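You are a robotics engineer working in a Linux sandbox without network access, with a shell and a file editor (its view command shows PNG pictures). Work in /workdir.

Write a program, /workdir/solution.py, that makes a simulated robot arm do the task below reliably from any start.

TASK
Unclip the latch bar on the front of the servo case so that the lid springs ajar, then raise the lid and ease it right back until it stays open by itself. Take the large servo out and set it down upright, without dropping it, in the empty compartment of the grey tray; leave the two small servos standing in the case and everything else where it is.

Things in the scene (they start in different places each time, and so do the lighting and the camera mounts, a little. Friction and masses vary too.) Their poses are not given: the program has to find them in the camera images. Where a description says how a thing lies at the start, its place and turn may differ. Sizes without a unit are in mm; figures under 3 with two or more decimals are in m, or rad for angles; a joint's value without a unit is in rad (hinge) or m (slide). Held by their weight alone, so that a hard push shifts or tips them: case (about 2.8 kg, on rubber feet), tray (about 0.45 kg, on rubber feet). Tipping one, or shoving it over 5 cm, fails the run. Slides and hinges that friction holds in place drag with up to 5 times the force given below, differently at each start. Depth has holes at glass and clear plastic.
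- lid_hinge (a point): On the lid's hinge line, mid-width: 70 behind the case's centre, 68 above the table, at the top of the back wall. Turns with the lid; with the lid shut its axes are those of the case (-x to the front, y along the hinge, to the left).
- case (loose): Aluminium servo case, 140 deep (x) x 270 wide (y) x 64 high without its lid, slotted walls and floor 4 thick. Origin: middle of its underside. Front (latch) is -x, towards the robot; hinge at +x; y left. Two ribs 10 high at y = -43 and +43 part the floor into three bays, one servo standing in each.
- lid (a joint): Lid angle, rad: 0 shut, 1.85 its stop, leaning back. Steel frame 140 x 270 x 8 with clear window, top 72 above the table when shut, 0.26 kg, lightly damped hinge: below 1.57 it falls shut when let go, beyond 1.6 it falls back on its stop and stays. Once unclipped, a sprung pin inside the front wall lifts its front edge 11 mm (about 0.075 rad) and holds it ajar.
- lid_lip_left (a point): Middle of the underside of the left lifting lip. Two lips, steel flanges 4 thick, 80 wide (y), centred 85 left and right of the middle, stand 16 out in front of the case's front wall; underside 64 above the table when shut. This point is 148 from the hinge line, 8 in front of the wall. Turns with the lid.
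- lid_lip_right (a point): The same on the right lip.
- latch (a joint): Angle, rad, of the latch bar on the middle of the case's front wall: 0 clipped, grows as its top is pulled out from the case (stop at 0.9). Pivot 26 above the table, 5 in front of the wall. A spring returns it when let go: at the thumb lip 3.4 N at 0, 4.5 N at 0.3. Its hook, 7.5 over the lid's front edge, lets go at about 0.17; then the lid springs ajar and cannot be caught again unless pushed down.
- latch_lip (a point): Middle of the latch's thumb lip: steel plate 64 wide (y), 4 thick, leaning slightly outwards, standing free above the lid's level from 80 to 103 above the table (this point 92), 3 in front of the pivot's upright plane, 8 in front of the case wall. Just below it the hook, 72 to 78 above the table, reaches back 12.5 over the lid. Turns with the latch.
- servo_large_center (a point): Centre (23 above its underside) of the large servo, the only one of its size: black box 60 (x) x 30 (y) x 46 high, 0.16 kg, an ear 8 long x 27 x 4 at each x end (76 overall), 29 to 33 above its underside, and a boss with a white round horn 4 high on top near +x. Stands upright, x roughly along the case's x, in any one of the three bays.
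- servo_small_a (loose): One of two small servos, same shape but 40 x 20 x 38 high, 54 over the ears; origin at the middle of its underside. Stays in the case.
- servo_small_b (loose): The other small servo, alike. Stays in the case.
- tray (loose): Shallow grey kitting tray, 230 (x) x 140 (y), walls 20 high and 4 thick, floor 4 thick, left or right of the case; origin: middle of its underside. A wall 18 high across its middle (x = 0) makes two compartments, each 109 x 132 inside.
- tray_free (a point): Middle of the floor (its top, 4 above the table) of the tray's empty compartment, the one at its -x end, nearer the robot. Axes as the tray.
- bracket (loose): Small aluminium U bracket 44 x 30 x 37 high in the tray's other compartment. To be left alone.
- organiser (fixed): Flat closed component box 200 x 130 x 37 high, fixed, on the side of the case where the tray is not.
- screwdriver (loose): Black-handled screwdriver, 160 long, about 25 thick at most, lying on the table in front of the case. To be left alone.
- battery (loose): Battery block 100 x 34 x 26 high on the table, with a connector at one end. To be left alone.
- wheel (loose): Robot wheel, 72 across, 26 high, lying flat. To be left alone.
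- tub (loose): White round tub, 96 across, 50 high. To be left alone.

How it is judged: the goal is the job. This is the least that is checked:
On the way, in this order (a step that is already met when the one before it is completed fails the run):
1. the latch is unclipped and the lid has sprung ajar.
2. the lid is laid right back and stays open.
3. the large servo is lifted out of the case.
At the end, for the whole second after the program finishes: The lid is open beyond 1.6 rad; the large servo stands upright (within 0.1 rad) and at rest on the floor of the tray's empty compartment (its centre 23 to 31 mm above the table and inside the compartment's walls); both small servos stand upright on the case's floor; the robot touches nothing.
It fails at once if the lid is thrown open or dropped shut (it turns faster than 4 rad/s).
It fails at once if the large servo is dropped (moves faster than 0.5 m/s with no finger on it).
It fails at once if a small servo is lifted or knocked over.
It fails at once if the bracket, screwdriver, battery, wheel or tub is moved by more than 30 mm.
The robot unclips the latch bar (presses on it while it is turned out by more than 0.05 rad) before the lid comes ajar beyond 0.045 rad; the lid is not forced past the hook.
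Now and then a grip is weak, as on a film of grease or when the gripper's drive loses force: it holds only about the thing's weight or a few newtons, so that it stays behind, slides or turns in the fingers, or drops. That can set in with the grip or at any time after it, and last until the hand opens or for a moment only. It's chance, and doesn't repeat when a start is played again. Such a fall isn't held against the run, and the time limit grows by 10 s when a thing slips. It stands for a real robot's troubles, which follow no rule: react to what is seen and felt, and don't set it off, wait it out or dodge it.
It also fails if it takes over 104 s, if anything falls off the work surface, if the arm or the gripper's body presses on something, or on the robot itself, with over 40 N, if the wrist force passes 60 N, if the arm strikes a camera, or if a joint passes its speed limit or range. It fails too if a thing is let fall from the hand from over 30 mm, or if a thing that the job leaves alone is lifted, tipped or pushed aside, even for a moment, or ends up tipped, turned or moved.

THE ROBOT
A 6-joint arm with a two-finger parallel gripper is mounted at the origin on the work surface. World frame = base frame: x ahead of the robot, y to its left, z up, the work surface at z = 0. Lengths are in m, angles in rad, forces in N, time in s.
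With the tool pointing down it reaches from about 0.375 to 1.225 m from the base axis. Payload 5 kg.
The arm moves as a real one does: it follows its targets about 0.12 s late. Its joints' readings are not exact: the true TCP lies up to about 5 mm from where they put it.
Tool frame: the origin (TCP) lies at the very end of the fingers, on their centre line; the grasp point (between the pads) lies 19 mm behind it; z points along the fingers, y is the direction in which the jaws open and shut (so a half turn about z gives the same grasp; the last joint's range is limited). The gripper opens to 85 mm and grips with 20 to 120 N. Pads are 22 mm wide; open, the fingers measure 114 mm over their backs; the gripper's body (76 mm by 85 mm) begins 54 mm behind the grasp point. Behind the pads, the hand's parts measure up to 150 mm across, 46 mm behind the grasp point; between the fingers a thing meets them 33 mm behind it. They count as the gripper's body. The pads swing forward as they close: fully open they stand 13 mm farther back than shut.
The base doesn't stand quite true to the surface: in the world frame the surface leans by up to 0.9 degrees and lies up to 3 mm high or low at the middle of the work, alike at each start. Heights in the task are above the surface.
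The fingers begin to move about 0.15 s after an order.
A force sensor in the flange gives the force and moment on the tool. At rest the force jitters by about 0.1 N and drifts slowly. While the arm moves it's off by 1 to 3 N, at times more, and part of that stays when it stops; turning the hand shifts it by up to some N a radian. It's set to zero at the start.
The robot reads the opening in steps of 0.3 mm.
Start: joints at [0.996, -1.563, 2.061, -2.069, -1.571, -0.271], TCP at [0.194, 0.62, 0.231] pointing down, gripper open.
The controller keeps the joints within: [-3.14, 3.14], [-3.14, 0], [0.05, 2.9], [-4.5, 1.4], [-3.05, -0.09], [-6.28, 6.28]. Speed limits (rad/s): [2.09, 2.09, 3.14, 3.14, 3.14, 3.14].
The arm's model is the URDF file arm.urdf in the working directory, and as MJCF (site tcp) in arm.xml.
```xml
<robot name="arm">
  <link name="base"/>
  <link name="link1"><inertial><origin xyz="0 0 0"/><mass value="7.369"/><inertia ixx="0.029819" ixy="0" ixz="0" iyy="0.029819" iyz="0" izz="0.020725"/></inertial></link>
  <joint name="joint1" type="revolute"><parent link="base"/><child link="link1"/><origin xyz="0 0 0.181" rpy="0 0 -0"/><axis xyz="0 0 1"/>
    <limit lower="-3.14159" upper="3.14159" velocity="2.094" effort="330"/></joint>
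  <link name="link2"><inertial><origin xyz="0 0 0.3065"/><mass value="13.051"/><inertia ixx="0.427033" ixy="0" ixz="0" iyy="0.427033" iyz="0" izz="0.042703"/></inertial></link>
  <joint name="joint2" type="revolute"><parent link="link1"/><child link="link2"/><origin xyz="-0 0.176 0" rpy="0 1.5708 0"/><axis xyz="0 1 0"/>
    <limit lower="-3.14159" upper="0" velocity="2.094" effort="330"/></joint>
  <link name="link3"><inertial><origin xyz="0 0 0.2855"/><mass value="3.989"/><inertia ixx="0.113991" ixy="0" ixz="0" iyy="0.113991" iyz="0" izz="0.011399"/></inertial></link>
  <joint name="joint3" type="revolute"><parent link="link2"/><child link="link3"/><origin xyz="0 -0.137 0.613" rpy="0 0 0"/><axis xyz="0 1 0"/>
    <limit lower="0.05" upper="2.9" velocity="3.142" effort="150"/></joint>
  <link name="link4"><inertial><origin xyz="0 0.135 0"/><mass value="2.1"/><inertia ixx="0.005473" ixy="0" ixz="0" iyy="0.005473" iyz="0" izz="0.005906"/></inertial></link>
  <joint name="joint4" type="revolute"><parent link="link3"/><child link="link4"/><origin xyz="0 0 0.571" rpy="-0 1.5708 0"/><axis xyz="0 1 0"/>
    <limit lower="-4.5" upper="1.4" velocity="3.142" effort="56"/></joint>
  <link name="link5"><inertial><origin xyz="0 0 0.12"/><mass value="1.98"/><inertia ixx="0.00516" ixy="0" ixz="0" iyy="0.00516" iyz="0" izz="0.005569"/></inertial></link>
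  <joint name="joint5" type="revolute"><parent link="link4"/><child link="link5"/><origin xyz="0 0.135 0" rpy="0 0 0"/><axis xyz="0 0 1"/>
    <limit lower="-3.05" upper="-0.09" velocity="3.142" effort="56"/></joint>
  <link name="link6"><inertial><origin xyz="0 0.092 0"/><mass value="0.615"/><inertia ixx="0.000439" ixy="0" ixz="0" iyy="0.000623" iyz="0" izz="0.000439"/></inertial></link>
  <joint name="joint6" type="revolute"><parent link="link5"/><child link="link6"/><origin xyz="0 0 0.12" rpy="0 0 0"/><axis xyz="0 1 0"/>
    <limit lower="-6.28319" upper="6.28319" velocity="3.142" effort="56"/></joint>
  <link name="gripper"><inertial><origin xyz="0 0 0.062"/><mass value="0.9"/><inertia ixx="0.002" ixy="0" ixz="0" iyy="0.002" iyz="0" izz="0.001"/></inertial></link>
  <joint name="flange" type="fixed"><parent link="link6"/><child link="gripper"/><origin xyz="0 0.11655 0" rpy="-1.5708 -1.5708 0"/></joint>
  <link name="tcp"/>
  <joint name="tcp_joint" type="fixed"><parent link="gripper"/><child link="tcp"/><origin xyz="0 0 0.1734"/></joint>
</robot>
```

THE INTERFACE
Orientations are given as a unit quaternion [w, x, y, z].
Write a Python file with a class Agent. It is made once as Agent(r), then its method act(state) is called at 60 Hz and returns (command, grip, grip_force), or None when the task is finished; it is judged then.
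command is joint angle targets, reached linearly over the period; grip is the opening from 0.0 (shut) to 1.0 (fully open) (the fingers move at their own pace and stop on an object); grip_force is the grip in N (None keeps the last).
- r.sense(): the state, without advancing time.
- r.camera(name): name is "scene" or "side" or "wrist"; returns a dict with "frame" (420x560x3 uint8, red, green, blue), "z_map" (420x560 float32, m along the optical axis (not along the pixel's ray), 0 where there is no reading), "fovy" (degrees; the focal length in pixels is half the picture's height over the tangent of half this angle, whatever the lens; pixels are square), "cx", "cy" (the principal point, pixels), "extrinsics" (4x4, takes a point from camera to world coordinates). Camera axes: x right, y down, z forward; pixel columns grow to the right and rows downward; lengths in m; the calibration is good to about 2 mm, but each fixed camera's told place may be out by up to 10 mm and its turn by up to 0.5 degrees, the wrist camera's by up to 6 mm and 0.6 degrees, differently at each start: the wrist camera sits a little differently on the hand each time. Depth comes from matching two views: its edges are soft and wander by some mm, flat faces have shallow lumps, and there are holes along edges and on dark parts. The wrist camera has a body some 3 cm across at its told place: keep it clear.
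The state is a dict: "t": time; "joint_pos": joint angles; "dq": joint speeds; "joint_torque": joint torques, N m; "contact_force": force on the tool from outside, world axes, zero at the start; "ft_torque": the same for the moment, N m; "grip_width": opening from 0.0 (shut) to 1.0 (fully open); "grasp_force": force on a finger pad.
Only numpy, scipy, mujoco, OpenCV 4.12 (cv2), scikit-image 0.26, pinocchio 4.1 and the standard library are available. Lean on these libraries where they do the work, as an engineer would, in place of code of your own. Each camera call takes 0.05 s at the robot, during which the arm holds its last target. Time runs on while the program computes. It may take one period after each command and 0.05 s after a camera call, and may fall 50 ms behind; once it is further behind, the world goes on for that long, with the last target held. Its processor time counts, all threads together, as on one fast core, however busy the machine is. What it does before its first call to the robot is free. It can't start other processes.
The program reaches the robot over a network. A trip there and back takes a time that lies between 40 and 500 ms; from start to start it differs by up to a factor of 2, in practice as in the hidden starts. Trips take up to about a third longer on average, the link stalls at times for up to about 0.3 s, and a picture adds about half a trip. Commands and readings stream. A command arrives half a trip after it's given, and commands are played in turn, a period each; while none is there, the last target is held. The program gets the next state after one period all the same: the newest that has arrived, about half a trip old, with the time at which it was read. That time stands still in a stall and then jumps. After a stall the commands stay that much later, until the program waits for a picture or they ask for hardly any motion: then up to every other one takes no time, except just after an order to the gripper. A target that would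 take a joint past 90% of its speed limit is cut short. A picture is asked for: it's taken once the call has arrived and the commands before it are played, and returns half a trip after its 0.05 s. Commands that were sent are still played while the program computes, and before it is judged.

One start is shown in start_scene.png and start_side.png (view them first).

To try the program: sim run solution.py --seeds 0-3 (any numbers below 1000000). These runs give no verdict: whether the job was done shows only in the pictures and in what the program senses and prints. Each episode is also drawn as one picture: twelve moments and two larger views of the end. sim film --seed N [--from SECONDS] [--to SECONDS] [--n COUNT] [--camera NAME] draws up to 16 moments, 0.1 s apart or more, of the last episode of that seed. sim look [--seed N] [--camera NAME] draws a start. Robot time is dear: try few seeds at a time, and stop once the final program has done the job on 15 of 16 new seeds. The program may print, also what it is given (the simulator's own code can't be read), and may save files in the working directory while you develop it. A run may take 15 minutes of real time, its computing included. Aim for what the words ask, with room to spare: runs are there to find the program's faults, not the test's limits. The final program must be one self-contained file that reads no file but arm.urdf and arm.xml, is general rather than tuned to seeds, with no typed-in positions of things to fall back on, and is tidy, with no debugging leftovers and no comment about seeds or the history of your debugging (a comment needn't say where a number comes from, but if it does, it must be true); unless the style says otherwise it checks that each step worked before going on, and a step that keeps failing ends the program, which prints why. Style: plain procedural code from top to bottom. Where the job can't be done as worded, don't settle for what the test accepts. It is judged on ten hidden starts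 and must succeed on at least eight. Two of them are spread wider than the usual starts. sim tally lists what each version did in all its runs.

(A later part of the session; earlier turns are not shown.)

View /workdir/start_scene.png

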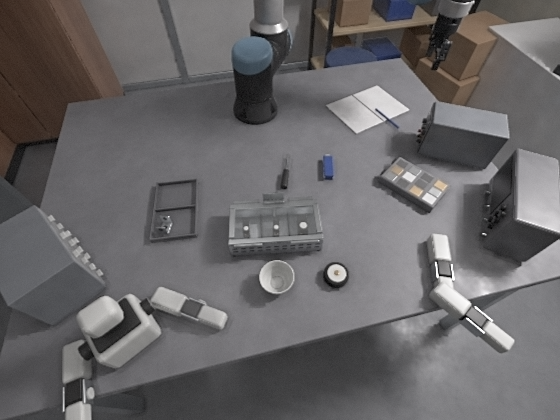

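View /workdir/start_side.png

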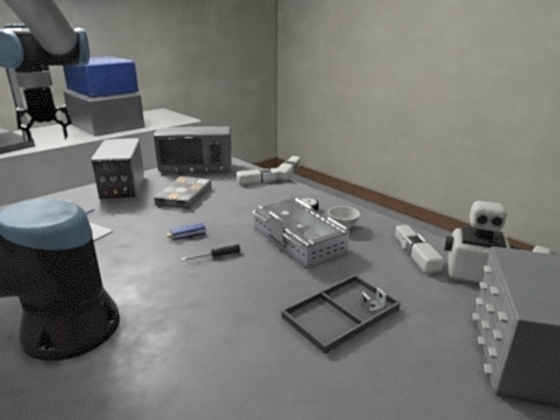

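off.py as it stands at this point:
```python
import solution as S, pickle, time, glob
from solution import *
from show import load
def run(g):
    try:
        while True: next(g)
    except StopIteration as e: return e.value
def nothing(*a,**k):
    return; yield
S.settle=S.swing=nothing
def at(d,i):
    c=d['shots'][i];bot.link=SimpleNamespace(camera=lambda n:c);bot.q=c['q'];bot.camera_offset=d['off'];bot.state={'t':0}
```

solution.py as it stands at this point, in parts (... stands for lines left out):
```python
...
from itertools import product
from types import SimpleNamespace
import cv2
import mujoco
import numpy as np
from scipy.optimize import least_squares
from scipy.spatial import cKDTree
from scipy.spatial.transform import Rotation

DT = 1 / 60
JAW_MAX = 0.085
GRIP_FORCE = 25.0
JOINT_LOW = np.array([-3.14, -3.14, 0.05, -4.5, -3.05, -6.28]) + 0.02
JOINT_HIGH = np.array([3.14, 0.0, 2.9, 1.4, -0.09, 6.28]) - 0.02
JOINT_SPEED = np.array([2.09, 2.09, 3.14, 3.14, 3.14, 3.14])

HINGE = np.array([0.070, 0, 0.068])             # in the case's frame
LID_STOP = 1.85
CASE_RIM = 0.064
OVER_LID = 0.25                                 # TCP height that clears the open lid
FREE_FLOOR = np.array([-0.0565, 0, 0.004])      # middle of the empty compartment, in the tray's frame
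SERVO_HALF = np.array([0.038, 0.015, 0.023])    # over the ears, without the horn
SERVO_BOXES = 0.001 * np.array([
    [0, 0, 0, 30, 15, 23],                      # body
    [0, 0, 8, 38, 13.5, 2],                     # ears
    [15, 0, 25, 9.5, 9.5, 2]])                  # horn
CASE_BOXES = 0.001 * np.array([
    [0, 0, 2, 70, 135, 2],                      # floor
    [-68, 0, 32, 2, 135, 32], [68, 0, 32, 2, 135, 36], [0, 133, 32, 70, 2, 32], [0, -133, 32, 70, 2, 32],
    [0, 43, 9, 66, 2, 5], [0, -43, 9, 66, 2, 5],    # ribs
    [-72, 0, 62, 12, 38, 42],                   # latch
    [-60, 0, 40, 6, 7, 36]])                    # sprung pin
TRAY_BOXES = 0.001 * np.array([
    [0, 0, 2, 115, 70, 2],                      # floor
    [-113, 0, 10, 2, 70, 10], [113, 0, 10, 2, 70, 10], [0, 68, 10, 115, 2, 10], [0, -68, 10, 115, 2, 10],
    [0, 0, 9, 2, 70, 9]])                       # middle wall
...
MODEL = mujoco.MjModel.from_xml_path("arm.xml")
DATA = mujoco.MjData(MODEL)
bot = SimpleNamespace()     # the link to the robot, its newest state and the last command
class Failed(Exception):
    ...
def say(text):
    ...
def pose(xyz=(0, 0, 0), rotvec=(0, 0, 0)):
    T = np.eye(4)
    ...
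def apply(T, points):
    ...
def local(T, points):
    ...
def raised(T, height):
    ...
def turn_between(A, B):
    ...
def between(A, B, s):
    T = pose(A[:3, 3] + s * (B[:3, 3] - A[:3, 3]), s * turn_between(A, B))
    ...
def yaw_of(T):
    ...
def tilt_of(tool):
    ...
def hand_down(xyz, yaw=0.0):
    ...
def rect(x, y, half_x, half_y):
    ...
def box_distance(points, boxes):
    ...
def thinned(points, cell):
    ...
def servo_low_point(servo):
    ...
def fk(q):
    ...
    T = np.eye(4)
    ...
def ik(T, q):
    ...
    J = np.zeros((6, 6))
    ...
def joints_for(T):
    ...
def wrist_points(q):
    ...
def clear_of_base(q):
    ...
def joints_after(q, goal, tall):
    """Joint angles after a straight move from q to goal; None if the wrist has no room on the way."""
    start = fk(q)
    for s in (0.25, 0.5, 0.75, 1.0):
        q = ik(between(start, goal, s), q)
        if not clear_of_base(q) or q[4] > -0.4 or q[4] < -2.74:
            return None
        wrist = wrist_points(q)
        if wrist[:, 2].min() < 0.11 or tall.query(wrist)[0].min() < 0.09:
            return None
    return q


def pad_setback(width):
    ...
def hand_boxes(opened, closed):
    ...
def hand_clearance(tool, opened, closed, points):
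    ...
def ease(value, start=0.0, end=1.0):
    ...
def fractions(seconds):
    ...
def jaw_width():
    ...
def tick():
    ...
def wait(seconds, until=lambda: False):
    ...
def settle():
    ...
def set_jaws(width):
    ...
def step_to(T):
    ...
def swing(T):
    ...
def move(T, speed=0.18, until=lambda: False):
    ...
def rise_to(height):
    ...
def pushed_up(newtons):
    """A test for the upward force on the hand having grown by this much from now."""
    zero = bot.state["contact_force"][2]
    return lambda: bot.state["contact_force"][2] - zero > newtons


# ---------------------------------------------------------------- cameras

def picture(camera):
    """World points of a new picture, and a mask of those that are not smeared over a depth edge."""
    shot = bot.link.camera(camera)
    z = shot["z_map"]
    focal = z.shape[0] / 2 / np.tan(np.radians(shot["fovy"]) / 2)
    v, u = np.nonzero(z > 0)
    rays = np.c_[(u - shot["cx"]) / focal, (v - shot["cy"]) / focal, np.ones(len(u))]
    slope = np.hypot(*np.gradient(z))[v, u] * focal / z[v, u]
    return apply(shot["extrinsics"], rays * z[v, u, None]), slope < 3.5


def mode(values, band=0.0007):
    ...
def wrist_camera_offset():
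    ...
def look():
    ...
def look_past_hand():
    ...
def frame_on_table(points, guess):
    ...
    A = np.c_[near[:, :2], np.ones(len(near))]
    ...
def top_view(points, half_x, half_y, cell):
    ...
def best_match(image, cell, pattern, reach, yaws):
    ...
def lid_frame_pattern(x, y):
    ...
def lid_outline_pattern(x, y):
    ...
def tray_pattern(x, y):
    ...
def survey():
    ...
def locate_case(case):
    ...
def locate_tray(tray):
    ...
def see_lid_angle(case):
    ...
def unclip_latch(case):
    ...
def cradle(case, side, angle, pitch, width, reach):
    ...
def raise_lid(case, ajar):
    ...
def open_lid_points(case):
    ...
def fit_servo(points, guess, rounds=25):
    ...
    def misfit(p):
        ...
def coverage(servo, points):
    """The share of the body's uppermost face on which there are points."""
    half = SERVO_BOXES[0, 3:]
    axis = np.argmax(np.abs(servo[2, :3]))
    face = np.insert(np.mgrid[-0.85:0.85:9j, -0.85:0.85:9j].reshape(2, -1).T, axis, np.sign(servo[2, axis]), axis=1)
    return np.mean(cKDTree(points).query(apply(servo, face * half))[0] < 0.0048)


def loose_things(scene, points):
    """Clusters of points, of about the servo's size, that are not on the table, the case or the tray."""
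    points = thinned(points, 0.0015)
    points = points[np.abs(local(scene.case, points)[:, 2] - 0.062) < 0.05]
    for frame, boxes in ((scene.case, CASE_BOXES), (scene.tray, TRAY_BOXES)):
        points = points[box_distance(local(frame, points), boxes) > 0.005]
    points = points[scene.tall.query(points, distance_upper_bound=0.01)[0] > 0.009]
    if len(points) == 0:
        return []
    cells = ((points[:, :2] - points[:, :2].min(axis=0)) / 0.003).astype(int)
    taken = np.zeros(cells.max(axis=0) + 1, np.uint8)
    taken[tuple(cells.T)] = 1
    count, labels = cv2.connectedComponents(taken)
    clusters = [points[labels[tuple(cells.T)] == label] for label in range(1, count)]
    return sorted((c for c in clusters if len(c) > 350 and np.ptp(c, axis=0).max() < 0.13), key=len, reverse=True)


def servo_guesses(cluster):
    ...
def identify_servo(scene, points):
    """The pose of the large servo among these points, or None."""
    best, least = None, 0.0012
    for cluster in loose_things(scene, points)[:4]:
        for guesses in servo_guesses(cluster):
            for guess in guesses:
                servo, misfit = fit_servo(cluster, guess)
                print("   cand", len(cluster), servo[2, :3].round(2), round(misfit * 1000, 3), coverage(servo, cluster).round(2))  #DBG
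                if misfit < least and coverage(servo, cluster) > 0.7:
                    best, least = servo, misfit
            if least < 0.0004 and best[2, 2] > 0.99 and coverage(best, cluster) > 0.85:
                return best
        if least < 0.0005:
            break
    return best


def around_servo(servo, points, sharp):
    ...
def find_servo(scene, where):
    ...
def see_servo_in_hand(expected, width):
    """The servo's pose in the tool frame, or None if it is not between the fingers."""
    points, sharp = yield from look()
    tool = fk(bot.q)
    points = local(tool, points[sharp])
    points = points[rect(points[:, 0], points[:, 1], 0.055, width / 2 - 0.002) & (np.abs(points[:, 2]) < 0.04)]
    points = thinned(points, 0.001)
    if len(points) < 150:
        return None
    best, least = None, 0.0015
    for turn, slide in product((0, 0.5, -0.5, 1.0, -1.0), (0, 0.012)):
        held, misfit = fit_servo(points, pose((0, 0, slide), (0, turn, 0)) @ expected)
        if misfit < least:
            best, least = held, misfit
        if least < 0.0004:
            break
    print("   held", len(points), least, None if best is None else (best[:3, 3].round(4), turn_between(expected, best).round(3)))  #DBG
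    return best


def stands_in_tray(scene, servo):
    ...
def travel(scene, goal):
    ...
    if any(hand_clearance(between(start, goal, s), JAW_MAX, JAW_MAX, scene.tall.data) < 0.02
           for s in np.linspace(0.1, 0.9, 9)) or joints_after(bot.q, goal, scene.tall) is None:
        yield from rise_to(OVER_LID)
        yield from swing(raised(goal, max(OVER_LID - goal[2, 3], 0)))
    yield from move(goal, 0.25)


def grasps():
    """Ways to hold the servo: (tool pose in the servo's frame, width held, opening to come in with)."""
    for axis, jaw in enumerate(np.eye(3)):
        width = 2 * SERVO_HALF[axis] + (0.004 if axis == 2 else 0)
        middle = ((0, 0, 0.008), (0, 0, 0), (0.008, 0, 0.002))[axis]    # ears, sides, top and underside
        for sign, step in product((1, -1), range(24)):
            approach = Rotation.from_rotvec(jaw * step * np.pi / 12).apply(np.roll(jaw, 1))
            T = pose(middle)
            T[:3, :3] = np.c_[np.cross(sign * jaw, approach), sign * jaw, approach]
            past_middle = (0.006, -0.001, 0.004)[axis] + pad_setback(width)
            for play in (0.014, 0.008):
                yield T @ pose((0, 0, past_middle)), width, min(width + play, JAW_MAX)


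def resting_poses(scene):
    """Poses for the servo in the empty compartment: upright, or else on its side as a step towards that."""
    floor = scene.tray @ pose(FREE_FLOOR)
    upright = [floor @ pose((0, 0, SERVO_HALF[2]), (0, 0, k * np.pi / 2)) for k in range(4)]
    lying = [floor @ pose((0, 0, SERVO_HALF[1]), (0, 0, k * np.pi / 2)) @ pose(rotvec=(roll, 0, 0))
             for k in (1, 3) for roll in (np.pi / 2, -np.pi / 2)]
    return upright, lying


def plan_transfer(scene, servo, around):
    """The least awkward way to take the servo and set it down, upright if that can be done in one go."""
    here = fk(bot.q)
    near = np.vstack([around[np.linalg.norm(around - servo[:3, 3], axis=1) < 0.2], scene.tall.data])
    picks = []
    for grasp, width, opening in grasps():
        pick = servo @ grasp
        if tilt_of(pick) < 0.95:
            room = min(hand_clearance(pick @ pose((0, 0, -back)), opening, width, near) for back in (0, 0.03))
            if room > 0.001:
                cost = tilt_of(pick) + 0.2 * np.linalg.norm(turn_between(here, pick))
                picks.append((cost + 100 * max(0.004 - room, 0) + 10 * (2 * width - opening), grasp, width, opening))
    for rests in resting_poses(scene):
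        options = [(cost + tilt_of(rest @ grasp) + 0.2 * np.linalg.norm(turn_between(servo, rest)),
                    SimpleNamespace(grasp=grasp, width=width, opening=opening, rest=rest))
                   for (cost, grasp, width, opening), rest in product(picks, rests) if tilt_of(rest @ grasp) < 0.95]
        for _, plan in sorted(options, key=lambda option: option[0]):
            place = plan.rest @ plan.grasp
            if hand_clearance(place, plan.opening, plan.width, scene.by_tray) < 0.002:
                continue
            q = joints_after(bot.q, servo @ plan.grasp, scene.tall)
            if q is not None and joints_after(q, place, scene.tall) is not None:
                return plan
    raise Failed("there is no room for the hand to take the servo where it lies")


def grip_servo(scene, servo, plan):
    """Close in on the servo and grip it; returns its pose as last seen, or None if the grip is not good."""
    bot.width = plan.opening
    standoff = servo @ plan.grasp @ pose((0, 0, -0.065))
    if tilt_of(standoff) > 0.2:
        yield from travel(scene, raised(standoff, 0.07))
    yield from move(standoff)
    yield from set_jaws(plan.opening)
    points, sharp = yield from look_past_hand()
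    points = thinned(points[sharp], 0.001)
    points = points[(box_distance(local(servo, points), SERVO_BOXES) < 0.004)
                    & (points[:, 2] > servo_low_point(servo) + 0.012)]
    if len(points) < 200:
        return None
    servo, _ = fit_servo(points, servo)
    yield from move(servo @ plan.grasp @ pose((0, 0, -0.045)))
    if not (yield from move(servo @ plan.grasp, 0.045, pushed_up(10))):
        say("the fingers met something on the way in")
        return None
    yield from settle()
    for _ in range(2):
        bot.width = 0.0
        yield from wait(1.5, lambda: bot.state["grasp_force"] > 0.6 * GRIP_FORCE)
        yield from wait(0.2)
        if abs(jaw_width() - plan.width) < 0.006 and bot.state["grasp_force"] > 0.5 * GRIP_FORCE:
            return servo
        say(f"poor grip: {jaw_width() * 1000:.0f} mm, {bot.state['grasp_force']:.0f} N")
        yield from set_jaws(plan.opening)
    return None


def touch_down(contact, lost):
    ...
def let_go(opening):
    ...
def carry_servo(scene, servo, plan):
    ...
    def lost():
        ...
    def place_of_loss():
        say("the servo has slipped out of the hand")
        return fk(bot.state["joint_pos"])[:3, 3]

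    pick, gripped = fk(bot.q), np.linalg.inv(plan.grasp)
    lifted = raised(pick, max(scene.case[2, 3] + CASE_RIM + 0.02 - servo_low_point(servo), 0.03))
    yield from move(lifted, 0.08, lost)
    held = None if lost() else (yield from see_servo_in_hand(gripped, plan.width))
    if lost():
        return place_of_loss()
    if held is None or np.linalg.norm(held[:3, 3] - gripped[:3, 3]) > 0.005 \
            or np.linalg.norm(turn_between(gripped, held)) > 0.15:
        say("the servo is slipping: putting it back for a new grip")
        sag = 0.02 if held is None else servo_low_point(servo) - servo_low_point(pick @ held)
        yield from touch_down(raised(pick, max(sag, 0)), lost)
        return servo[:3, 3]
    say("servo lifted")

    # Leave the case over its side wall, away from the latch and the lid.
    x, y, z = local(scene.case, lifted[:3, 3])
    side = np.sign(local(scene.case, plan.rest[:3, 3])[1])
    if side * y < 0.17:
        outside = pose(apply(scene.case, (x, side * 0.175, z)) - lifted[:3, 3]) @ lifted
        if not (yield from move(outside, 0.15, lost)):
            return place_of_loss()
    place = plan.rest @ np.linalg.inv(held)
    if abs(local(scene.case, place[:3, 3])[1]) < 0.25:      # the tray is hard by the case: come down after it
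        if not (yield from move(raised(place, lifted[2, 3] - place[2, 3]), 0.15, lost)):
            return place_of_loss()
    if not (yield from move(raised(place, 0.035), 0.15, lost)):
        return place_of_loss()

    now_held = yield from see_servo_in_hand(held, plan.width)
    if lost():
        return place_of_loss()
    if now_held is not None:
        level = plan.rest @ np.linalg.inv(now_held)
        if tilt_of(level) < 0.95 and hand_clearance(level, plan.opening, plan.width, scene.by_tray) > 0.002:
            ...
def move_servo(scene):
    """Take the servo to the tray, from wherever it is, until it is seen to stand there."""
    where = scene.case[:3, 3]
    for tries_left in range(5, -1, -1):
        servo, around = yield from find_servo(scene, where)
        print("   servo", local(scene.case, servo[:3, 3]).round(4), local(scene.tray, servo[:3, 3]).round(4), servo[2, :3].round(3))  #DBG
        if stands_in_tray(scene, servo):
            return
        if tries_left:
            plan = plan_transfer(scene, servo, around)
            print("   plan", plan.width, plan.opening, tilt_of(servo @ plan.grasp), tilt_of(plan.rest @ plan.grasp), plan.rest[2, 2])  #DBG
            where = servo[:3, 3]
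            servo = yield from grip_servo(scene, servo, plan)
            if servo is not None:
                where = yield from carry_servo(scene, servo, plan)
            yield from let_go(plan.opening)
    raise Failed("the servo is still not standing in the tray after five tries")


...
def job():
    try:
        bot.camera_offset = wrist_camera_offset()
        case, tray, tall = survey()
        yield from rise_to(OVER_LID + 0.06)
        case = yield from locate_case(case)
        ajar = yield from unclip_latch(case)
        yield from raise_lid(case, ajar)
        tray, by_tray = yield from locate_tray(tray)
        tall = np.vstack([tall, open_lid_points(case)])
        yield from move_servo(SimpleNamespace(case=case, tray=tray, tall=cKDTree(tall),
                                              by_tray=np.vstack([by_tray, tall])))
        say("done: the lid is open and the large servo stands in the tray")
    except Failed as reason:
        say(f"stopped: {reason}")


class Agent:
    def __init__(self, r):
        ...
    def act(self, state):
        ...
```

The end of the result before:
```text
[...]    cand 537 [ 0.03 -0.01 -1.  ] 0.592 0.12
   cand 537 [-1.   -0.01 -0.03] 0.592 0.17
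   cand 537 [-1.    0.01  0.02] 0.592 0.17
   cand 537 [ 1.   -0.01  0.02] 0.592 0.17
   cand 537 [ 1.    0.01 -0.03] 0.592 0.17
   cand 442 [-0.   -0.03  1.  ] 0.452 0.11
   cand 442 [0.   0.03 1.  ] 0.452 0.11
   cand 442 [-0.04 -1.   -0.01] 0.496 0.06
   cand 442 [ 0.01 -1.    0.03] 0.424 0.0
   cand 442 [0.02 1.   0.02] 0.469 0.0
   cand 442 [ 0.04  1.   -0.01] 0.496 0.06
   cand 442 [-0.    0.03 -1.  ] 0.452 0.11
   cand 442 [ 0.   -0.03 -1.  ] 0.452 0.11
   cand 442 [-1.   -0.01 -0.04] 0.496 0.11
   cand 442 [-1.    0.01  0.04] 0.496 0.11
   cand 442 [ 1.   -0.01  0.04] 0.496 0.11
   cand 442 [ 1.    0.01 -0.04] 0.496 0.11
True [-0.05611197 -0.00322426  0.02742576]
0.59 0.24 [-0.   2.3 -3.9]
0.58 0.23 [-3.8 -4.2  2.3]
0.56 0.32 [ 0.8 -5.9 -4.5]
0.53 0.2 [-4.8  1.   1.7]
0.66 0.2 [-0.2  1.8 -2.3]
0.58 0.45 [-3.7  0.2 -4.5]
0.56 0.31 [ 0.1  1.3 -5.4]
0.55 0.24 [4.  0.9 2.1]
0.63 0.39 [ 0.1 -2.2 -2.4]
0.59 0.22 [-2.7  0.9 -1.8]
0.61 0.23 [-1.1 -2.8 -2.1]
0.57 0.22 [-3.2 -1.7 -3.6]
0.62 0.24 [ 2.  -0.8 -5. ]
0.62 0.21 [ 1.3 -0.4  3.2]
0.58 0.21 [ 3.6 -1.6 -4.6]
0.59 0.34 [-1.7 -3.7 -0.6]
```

```bash
cd /workdir; python - <<'E'
s=open('solution.py').read()
s=s.replace('''def picture(camera):
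    """World points of a new picture, and a mask of those that are not smeared over a depth edge."""
    shot = bot.link.camera(camera)
    z = shot["z_map"]
''','''def picture(camera):
    """World points of a new picture, and a mask of those that are not smeared over a depth edge."""
    shot = bot.link.camera(camera)
    z = cv2.medianBlur(shot["z_map"], 5)
''')
s=s.replace('''    face = np.insert(np.mgrid[-0.85:0.85:9j, -0.85:0.85:9j].reshape(2, -1).T, axis, np.sign(servo[2, axis]), axis=1)
    return np.mean(cKDTree(points).query(apply(servo, face * half))[0] < 0.0048)
''','''    face = np.insert(np.mgrid[-0.85:0.85:9j, -0.85:0.85:9j].reshape(2, -1).T, axis, np.sign(servo[2, axis]), axis=1)
    flatten = np.insert([1.0, 1.0], axis, 0.3)      # so that the horn and the ears count as part of their face
    return np.mean(cKDTree(local(servo, points) * flatten).query(face * half * flatten)[0] < 0.0025)
''')
open('solution.py','w').write(s)
E
cat > t1.py <<'E'
from off import *
d=load('6_664');t=time.process_time
at(d,0);print(wrist_camera_offset(),d['off'])
at(d,1);t0=t();case,tray,tall=survey();print(t()-t0,len(tall))
at(d,2);case=run(locate_case(case))
at(d,3);print(run(see_lid_angle(case)))
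at(d,8);tray,bt=run(locate_tray(tray))
tall=np.vstack([tall,open_lid_points(case)]);scene=SimpleNamespace(case=case,tray=tray,tall=cKDTree(tall),by_tray=np.vstack([bt,tall]))
at(d,9);t0=t();p,s=run(look_past_hand());sv=identify_servo(scene,p[s]);print(t()-t0,local(case,sv[:3,3]))
ar=around_servo(sv,p,s)
T=sv@hand_down((0,0,.001));q=local(T,ar);dd=box_distance(q,hand_boxes(.044,.03));print(q[np.argsort(dd)[:8]].round(4),np.sort(dd)[:8])
at(d,12);t0=t();print(run(see_servo_in_hand(np.linalg.inv(hand_down((0,0,.001))),.03)),t()-t0)
E
OMP_NUM_THREADS=1 python t1.py
```

```text
[-0.00311861  0.00147346 -0.00305326] [-0.00316041  0.00142853 -0.00276729]
0.5995886829999999 3415
0.08073225110574771
   cand 1172 [-0.07  0.    1.  ] 1.024 1.0
   cand 1172 [0.02 0.02 1.  ] 0.51 1.0
   cand 1172 [-0.07  1.    0.01] 1.275 0.69
   cand 1172 [ 0.07  1.   -0.01] 1.248 0.72
   cand 1172 [-0.07 -1.   -0.01] 1.248 0.72
   cand 1172 [ 0.07 -1.    0.01] 1.275 0.69
   cand 1172 [-0.09 -0.01 -1.  ] 1.218 1.0
   cand 1172 [ 0.09  0.01 -1.  ] 1.218 1.0
   cand 1172 [-1.    0.03 -0.08] 1.654 0.98
   cand 1172 [-1.   -0.01  0.08] 1.601 0.98
   cand 1172 [ 0.99 -0.02  0.12] 1.592 0.99
   cand 1172 [ 0.99 -0.05 -0.08] 1.525 1.0
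   cand 852 [-0.06 -0.04  1.  ] 0.99 0.44
   cand 852 [0.04 0.02 1.  ] 0.945 0.46
   cand 852 [-0.12  0.99  0.04] 1.006 0.27
   cand 852 [ 0.13  0.99 -0.04] 1.065 0.31
   cand 852 [-0.13 -0.99 -0.04] 1.065 0.31
   cand 852 [ 0.12 -0.99  0.04] 1.02 0.27
   cand 852 [-0.15  0.04 -0.99] 1.061 0.49
   cand 852 [ 0.15 -0.04 -0.99] 1.061 0.49
   cand 852 [-0.99 -0.03 -0.14] 0.934 0.63
   cand 852 [-1.    0.01  0.07] 0.802 0.64
   cand 852 [ 1.   -0.01  0.07] 0.809 0.64
   cand 852 [ 0.99  0.03 -0.13] 0.814 0.62
   cand 724 [-0.2   0.09  0.97] 1.014 0.48
   cand 724 [ 0.06 -0.04  1.  ] 0.993 0.53
   cand 724 [-0.16  0.98 -0.1 ] 1.06 0.32
   cand 724 [0.16 0.99 0.05] 1.197 0.31
   cand 724 [-0.15 -0.99  0.06] 1.116 0.3
   cand 724 [ 0.16 -0.98 -0.1 ] 1.06 0.32
   cand 724 [-0.16 -0.1  -0.98] 1.053 0.48
   cand 724 [ 0.16  0.1  -0.98] 1.053 0.48
   cand 724 [-0.98  0.11 -0.16] 0.979 0.63
   cand 724 [-0.99 -0.07  0.08] 0.857 0.62
   cand 724 [0.99 0.07 0.08] 0.856 0.62
   cand 724 [ 0.99 -0.11 -0.14] 0.901 0.57
2.1686490050000002 [-0.0051494   0.00135304  0.02697447]
[[ 0.0053  0.041   0.0164]
 [-0.0083 -0.0435  0.0146]
 [-0.0055 -0.0436  0.0148]
 [ 0.0073 -0.0437  0.0147]
 [-0.0188 -0.0432  0.0133]
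 [-0.0114 -0.043   0.0156]
 [-0.002  -0.0437  0.0151]
 [-0.0172 -0.0415  0.0159]] [0.02020401 0.02027096 0.02043098 0.02049599 0.02062268 0.02066779
 0.02071797 0.02097314]
   held 2432 0.0003823541492427566 (array([0.0008, 0.0003, 0.0016]), array([-0.005,  0.007,  0.035]))
[[-9.99374108e-01 -3.46770502e-02 -6.99244366e-03  8.20747202e-04]
 [-3.46408645e-02  9.99386133e-01 -5.23136885e-03  3.07639905e-04]
 [ 7.16955968e-03 -4.98587028e-03 -9.99961869e-01  1.55631459e-03]
 [ 0.00000000e+00  0.00000000e+00  0.00000000e+00  1.00000000e+00]] 0.10761515999999993
```

```bash
cd /workdir; python - <<'E'
s=open('solution.py').read()
def rep(a,b):
    global s
    assert s.count(a)==1,a
    s=s.replace(a,b)
rep("tall.query(wrist)[0].min() < 0.09:","np.any(tall.query(wrist)[0] < (0.09, 0.09, 0.08, 0.06)):")
rep('''    points = points[rect(points[:, 0], points[:, 1], 0.055, width / 2 - 0.002) & (np.abs(points[:, 2]) < 0.04)]
    points = thinned(points, 0.001)
''','''    x, y, z = points.T
    on_pads = rect(x, np.abs(y) - width / 2 - 0.008, 0.014, 0.010)
    points = thinned(points[rect(x, y, 0.055, width / 2 + 0.003) & (np.abs(z) < 0.038) & ~on_pads], 0.001)
''')
rep('''        if least < 0.0004:
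            break
    print("   held"''','''        if least < 0.0006:
            break
    print("   held"''')
rep("best, least = None, 0.0012","best, least = None, 0.0011")
rep("coverage(servo, cluster) > 0.7:","coverage(servo, cluster) > 0.75:")
rep('''            if least < 0.0004 and best[2, 2] > 0.99 and coverage(best, cluster) > 0.85:
                return best
        if least < 0.0005:
''','''            if least < 0.0007 and best[2, 2] > 0.99 and coverage(best, cluster) > 0.9:
                return best
        if least < 0.0007:
''')
rep('''    points = points[scene.tall.query(points, distance_upper_bound=0.01)[0] > 0.009]
''','''    points = points[np.isinf(cKDTree(scene.fixtures).query(points, distance_upper_bound=0.005)[0])]
''')
rep("that are not on the table, the case or the tray.","that are not on anything known to stay put.")
i=s.index("def grasps():");j=s.index("def resting_poses")
s=s[:i]+'''def grasps():
    """Ways to hold the servo: the tool's pose in the servo's frame, and the width held."""
    for axis, jaw in enumerate(np.eye(3)):
        width = 2 * SERVO_HALF[axis] + (0.004 if axis == 2 else 0)
        middle = ((0, 0, 0.008), (0, 0, 0), (0.008, 0, 0.002))[axis]    # ears, sides, horn and underside
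        past_middle = (0.005, -0.001, 0.004)[axis] + pad_setback(width)
        for sign, step in product((1, -1), range(24)):
            approach = Rotation.from_rotvec(jaw * step * np.pi / 12).apply(np.roll(jaw, 1))
            T = pose(middle)
            T[:3, :3] = np.c_[np.cross(sign * jaw, approach), sign * jaw, approach]
            yield T @ pose((0, 0, past_middle)), width


'''+s[j:]
i=s.index("def plan_transfer");j=s.index("def grip_servo")
s=s[:i]+'''def opening_for(pick, width, near):
    """An opening with which the hand can come in to this grasp without touching anything, or None."""
    for play, room in ((0.014, 0.003), (0.008, 0.001)):
        opening = min(width + play, JAW_MAX)
        if all(hand_clearance(pick @ pose((0, 0, -back)), opening, width, near) > room for back in (0, 0.03)):
            return opening
    return None


def plan_transfer(scene, servo, around):
    """The least awkward way to take the servo and set it down, upright if that can be done in one go."""
    here = fk(bot.q)
    near = np.vstack([around, scene.tall.data])
    near = near[np.linalg.norm(near - servo[:3, 3], axis=1) < 0.24]
    picks = [(grasp, width) for grasp, width in grasps() if tilt_of(servo @ grasp) < MAX_TILT]
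    openings = {}
    for rests in resting_poses(scene):
        options = []
        for k, j in product(range(len(picks)), range(len(rests))):
            pick, place = servo @ picks[k][0], rests[j] @ picks[k][0]
            if tilt_of(place) < MAX_TILT:
                turning = np.linalg.norm(turn_between(here, pick)) + np.linalg.norm(turn_between(pick, place))
                options.append((tilt_of(pick) + tilt_of(place) + 0.2 * turning + 10 * picks[k][1], k, j))
        for _, k, j in sorted(options):
            (grasp, width), rest = picks[k], rests[j]
            if k not in openings:
                openings[k] = opening_for(servo @ grasp, width, near)
            if openings[k] is None or hand_clearance(rest @ grasp, openings[k], width, scene.by_tray) < 0.002:
                continue
            q = joints_after(bot.q, servo @ grasp, scene.tall)
            if q is not None and joints_after(q, rest @ grasp, scene.tall) is not None:
                return SimpleNamespace(grasp=grasp, width=width, opening=openings[k], rest=rest)
    raise Failed("there is no room for the hand to take the servo where it lies")


'''+s[j:]
rep("tilt_of(level) < 0.95","tilt_of(level) < MAX_TILT")
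rep("GRIP_FORCE = 25.0\n","GRIP_FORCE = 25.0\nMAX_TILT = 0.95                                 # of the hand from the vertical, with the servo\n")
rep('''        if tries_left:
''','''        if tries_left == 5:
            scene.fixtures = np.vstack([scene.fixtures, around])
        if tries_left:
''')
rep('''        yield from move_servo(SimpleNamespace(case=case, tray=tray, tall=cKDTree(tall),
                                              by_tray=np.vstack([by_tray, tall])))
''','''        by_tray = np.vstack([by_tray, tall])
        in_case = rect(*local(case, by_tray)[:, :2].T, 0.066, 0.131)
        yield from move_servo(SimpleNamespace(case=case, tray=tray, tall=cKDTree(tall), by_tray=by_tray,
                                              fixtures=by_tray[~in_case]))
''')
open('solution.py','w').write(s)
E
cat solution.py rec.py > try.py; sim run try.py --seeds 11-14
```

```text
seed 11: ran (41.44 s, 0.79 s of it while the program computed)
  peaks (forces smoothed over 0.04 s; joint_speed as a share of its limit): {'wrist_N': 10.69, 'joint_speed': 0.58}
  printed:
     10.7 s  latch unclipped, lid ajar at 0.073 rad
     25.0 s  the lid is not open (1.70 rad)
     39.5 s  the lid is not open (0.06 rad)
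     39.5 s  stopped: the lid does not stay open
    saved r 7_254
seed 12: ran (61.28 s, 1.52 s of it while the program computed)
  peaks (forces smoothed over 0.04 s; joint_speed as a share of its limit): {'wrist_N': 12.93, 'joint_speed': 0.58}
  printed:
     10.6 s  latch unclipped, lid ajar at 0.076 rad
     24.9 s  the lid is not open (1.69 rad)
     39.4 s  lid laid back at 1.87 rad
       cand 3221 [ 0.09 -0.02  1.  ] 1.706 0.11
       cand 3221 [-0.09  0.02  1.  ] 1.707 0.11
       cand 3221 [0.   1.   0.06] 2.585 0.16
       cand 3221 [-0.02  1.   -0.05] 2.696 0.2
       cand 3221 [-0.01 -1.   -0.01] 2.678 0.19
       cand 3221 [-0.   -1.    0.06] 2.585 0.16
       cand 3221 [-0.26  0.01 -0.97] 1.753 0.07
       cand 3221 [ 0.25 -0.   -0.97] 1.764 0.06
       cand 3221 [-0.26  0.01 -0.97] 1.755 0.07
       cand 3221 [-0.09  0.02  1.  ] 1.694 0.11
       cand 3221 [ 0.11 -0.02  0.99] 1.704 0.11
       cand 3221 [ 0.41  0.29 -0.86] 2.533 0.2
       cand 1452 [-0.07  0.02  1.  ] 0.85 1.0
       cand 1452 [ 0.01 -0.01  1.  ] 0.45 0.98
       servo [0.0301 0.0906 0.0266] [-0.1047  0.4037  0.0298] [ 0.007 -0.012  1.   ]
       plan 0.03 0.044 0.01384171671288946 0.01607404891438813 0.9998708152572944
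       held 2792 0.00025888971722253434 (array([ 0.0006, -0.0005,  0.0011]), array([ 0.005,  0.   , -0.008]))
     49.9 s  servo lifted
       held 2481 0.00029787692613856745 (array([ 0.0005, -0.0005,  0.0044]), array([-0.004,  0.001, -0.001]))
     56.8 s  servo set down
       cand 1245 [-0.06 -0.03  1.  ] 0.964 0.96
       cand 1245 [0.01 0.02 1.  ] 0.457 1.0
       servo [ 0.047  -0.3176  0.0249] [-0.0552 -0.0018  0.0269] [0.01  0.015 1.   ]
     59.4 s  done: the lid is open and the large servo stands in the tray
    saved r 10_73
seed 13: ran (59.22 s, 1.37 s of it while the program computed)
  peaks (forces smoothed over 0.04 s; joint_speed as a share of its limit): {'wrist_N': 17.09, 'joint_speed': 0.58}
  printed:
      9.9 s  latch unclipped, lid ajar at 0.076 rad
     24.3 s  the lid is not open (1.69 rad)
     38.5 s  lid laid back at 1.81 rad
       cand 3633 [-0.04  0.01  1.  ] 1.827 0.16
       cand 3633 [-0.02 -0.    1.  ] 1.829 0.12
       cand 3633 [0.01 0.04 1.  ] 1.834 0.1
       cand 3633 [ 0.3   0.05 -0.95] 1.807 0.16
       cand 3633 [-0.4  -0.06 -0.91] 1.827 0.17
       cand 3633 [-0.01 -0.03  1.  ] 1.83 0.1
       cand 3633 [ 0.07 -0.05 -1.  ] 1.801 0.16
       cand 3633 [-0.04  0.04 -1.  ] 1.794 0.19
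       cand 3633 [-0.88  0.02  0.47] 1.89 0.23
       cand 3633 [-0.47 -0.06 -0.88] 1.846 0.16
       cand 3633 [ 0.91  0.03 -0.41] 1.842 0.23
       cand 3633 [ 0.9  -0.01  0.44] 1.867 0.23
       cand 1870 [-0.04 -0.01  1.  ] 0.885 0.09
       cand 1870 [0.02 0.01 1.  ] 0.88 0.07
       cand 1870 [ 0.17  0.98 -0.07] 2.394 0.14
       cand 1870 [-0.17  0.99  0.01] 2.37 0.12
       cand 1870 [ 0.17 -0.99  0.01] 2.37 0.12
       cand 1870 [-0.17 -0.98 -0.07] 2.394 0.14
       cand 1870 [ 0.01  0.01 -1.  ] 0.869 0.07
       cand 1870 [-0.01 -0.01 -1.  ] 0.869 0.07
       cand 1870 [-0.72 -0.01 -0.69] 1.082 0.09
       cand 1870 [-0.53  0.01  0.85] 1.009 0.09
       cand 1870 [ 0.27 -0.01  0.96] 0.946 0.1
       cand 1870 [ 0.72  0.   -0.7 ] 1.093 0.09
       cand 1184 [-0.06 -0.06  1.  ] 0.949 0.96
       cand 1184 [0.   0.01 1.  ] 0.529 1.0
       servo [0.0186 0.0082 0.0266] [0.0083 0.2661 0.0258] [0.005 0.006 1.   ]
       plan 0.03 0.044 0.007297369088016691 0.011311802127042535 0.9999360222485231
       held 2866 0.00028298391391939166 (array([-0.0001,  0.0004,  0.0011]), array([-0.006, -0.002, -0.016]))
     47.7 s  servo lifted
       held 2907 0.000235730359423355 (array([-0.0001,  0.0004,  0.0011]), array([0.003, 0.   , 0.006]))
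     55.1 s  servo set down
       cand 1304 [-0.07  0.06  1.  ] 0.989 0.96
       cand 1304 [ 0. -0.  1.] 0.45 1.0
       servo [-0.0953 -0.2402  0.0277] [-0.0567  0.0007  0.0264] [ 0.005 -0.     1.   ]
     57.4 s  done: the lid is open and the large servo stands in the tray
    saved r 9_991
seed 14: ran (45.93 s, 1.27 s of it while the program computed)
  peaks (forces smoothed over 0.04 s; joint_speed as a share of its limit): {'wrist_N': 11.94, 'joint_speed': 0.58}
  printed:
     10.7 s  latch unclipped, lid ajar at 0.082 rad
     24.3 s  lid laid back at 1.70 rad
       cand 1848 [ 0.02 -0.    1.  ] 0.437 1.0
       cand 1848 [-0.06 -0.    1.  ] 0.744 1.0
       servo [-0.0073 -0.0888  0.0272] [-0.116  -0.5061  0.0266] [ 0.015 -0.001  1.   ]
       plan 0.03 0.044 0.015480563450818415 0.013088449851766047 0.999914347462993
       held 2952 0.000262507764660804 (array([ 0.0003, -0.0002,  0.0009]), array([ 0.   , -0.006,  0.025]))
     34.5 s  servo lifted
       held 2964 0.0002419315773767055 (array([ 0.0001, -0.0004,  0.0009]), array([-0.002,  0.001, -0.018]))
     41.6 s  servo set down
       cand 1307 [0.01 0.01 1.  ] 0.497 1.0
       cand 1307 [-0.07  0.03  1.  ] 0.945 1.0
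       servo [0.0748 0.4134 0.0306] [-0.0565 -0.0007  0.0273] [0.012 0.006 1.   ]
     43.9 s  done: the lid is open and the large servo stands in the tray
    saved r 8_139
seed 11 drawn, picture: /workdir/pics/film_27_11.png
seed 12 drawn, picture: /workdir/pics/film_27_12.png
seed 13 drawn, picture: /workdir/pics/film_27_13.png
seed 14 drawn, picture: /workdir/pics/film_27_14.png
4 run
```

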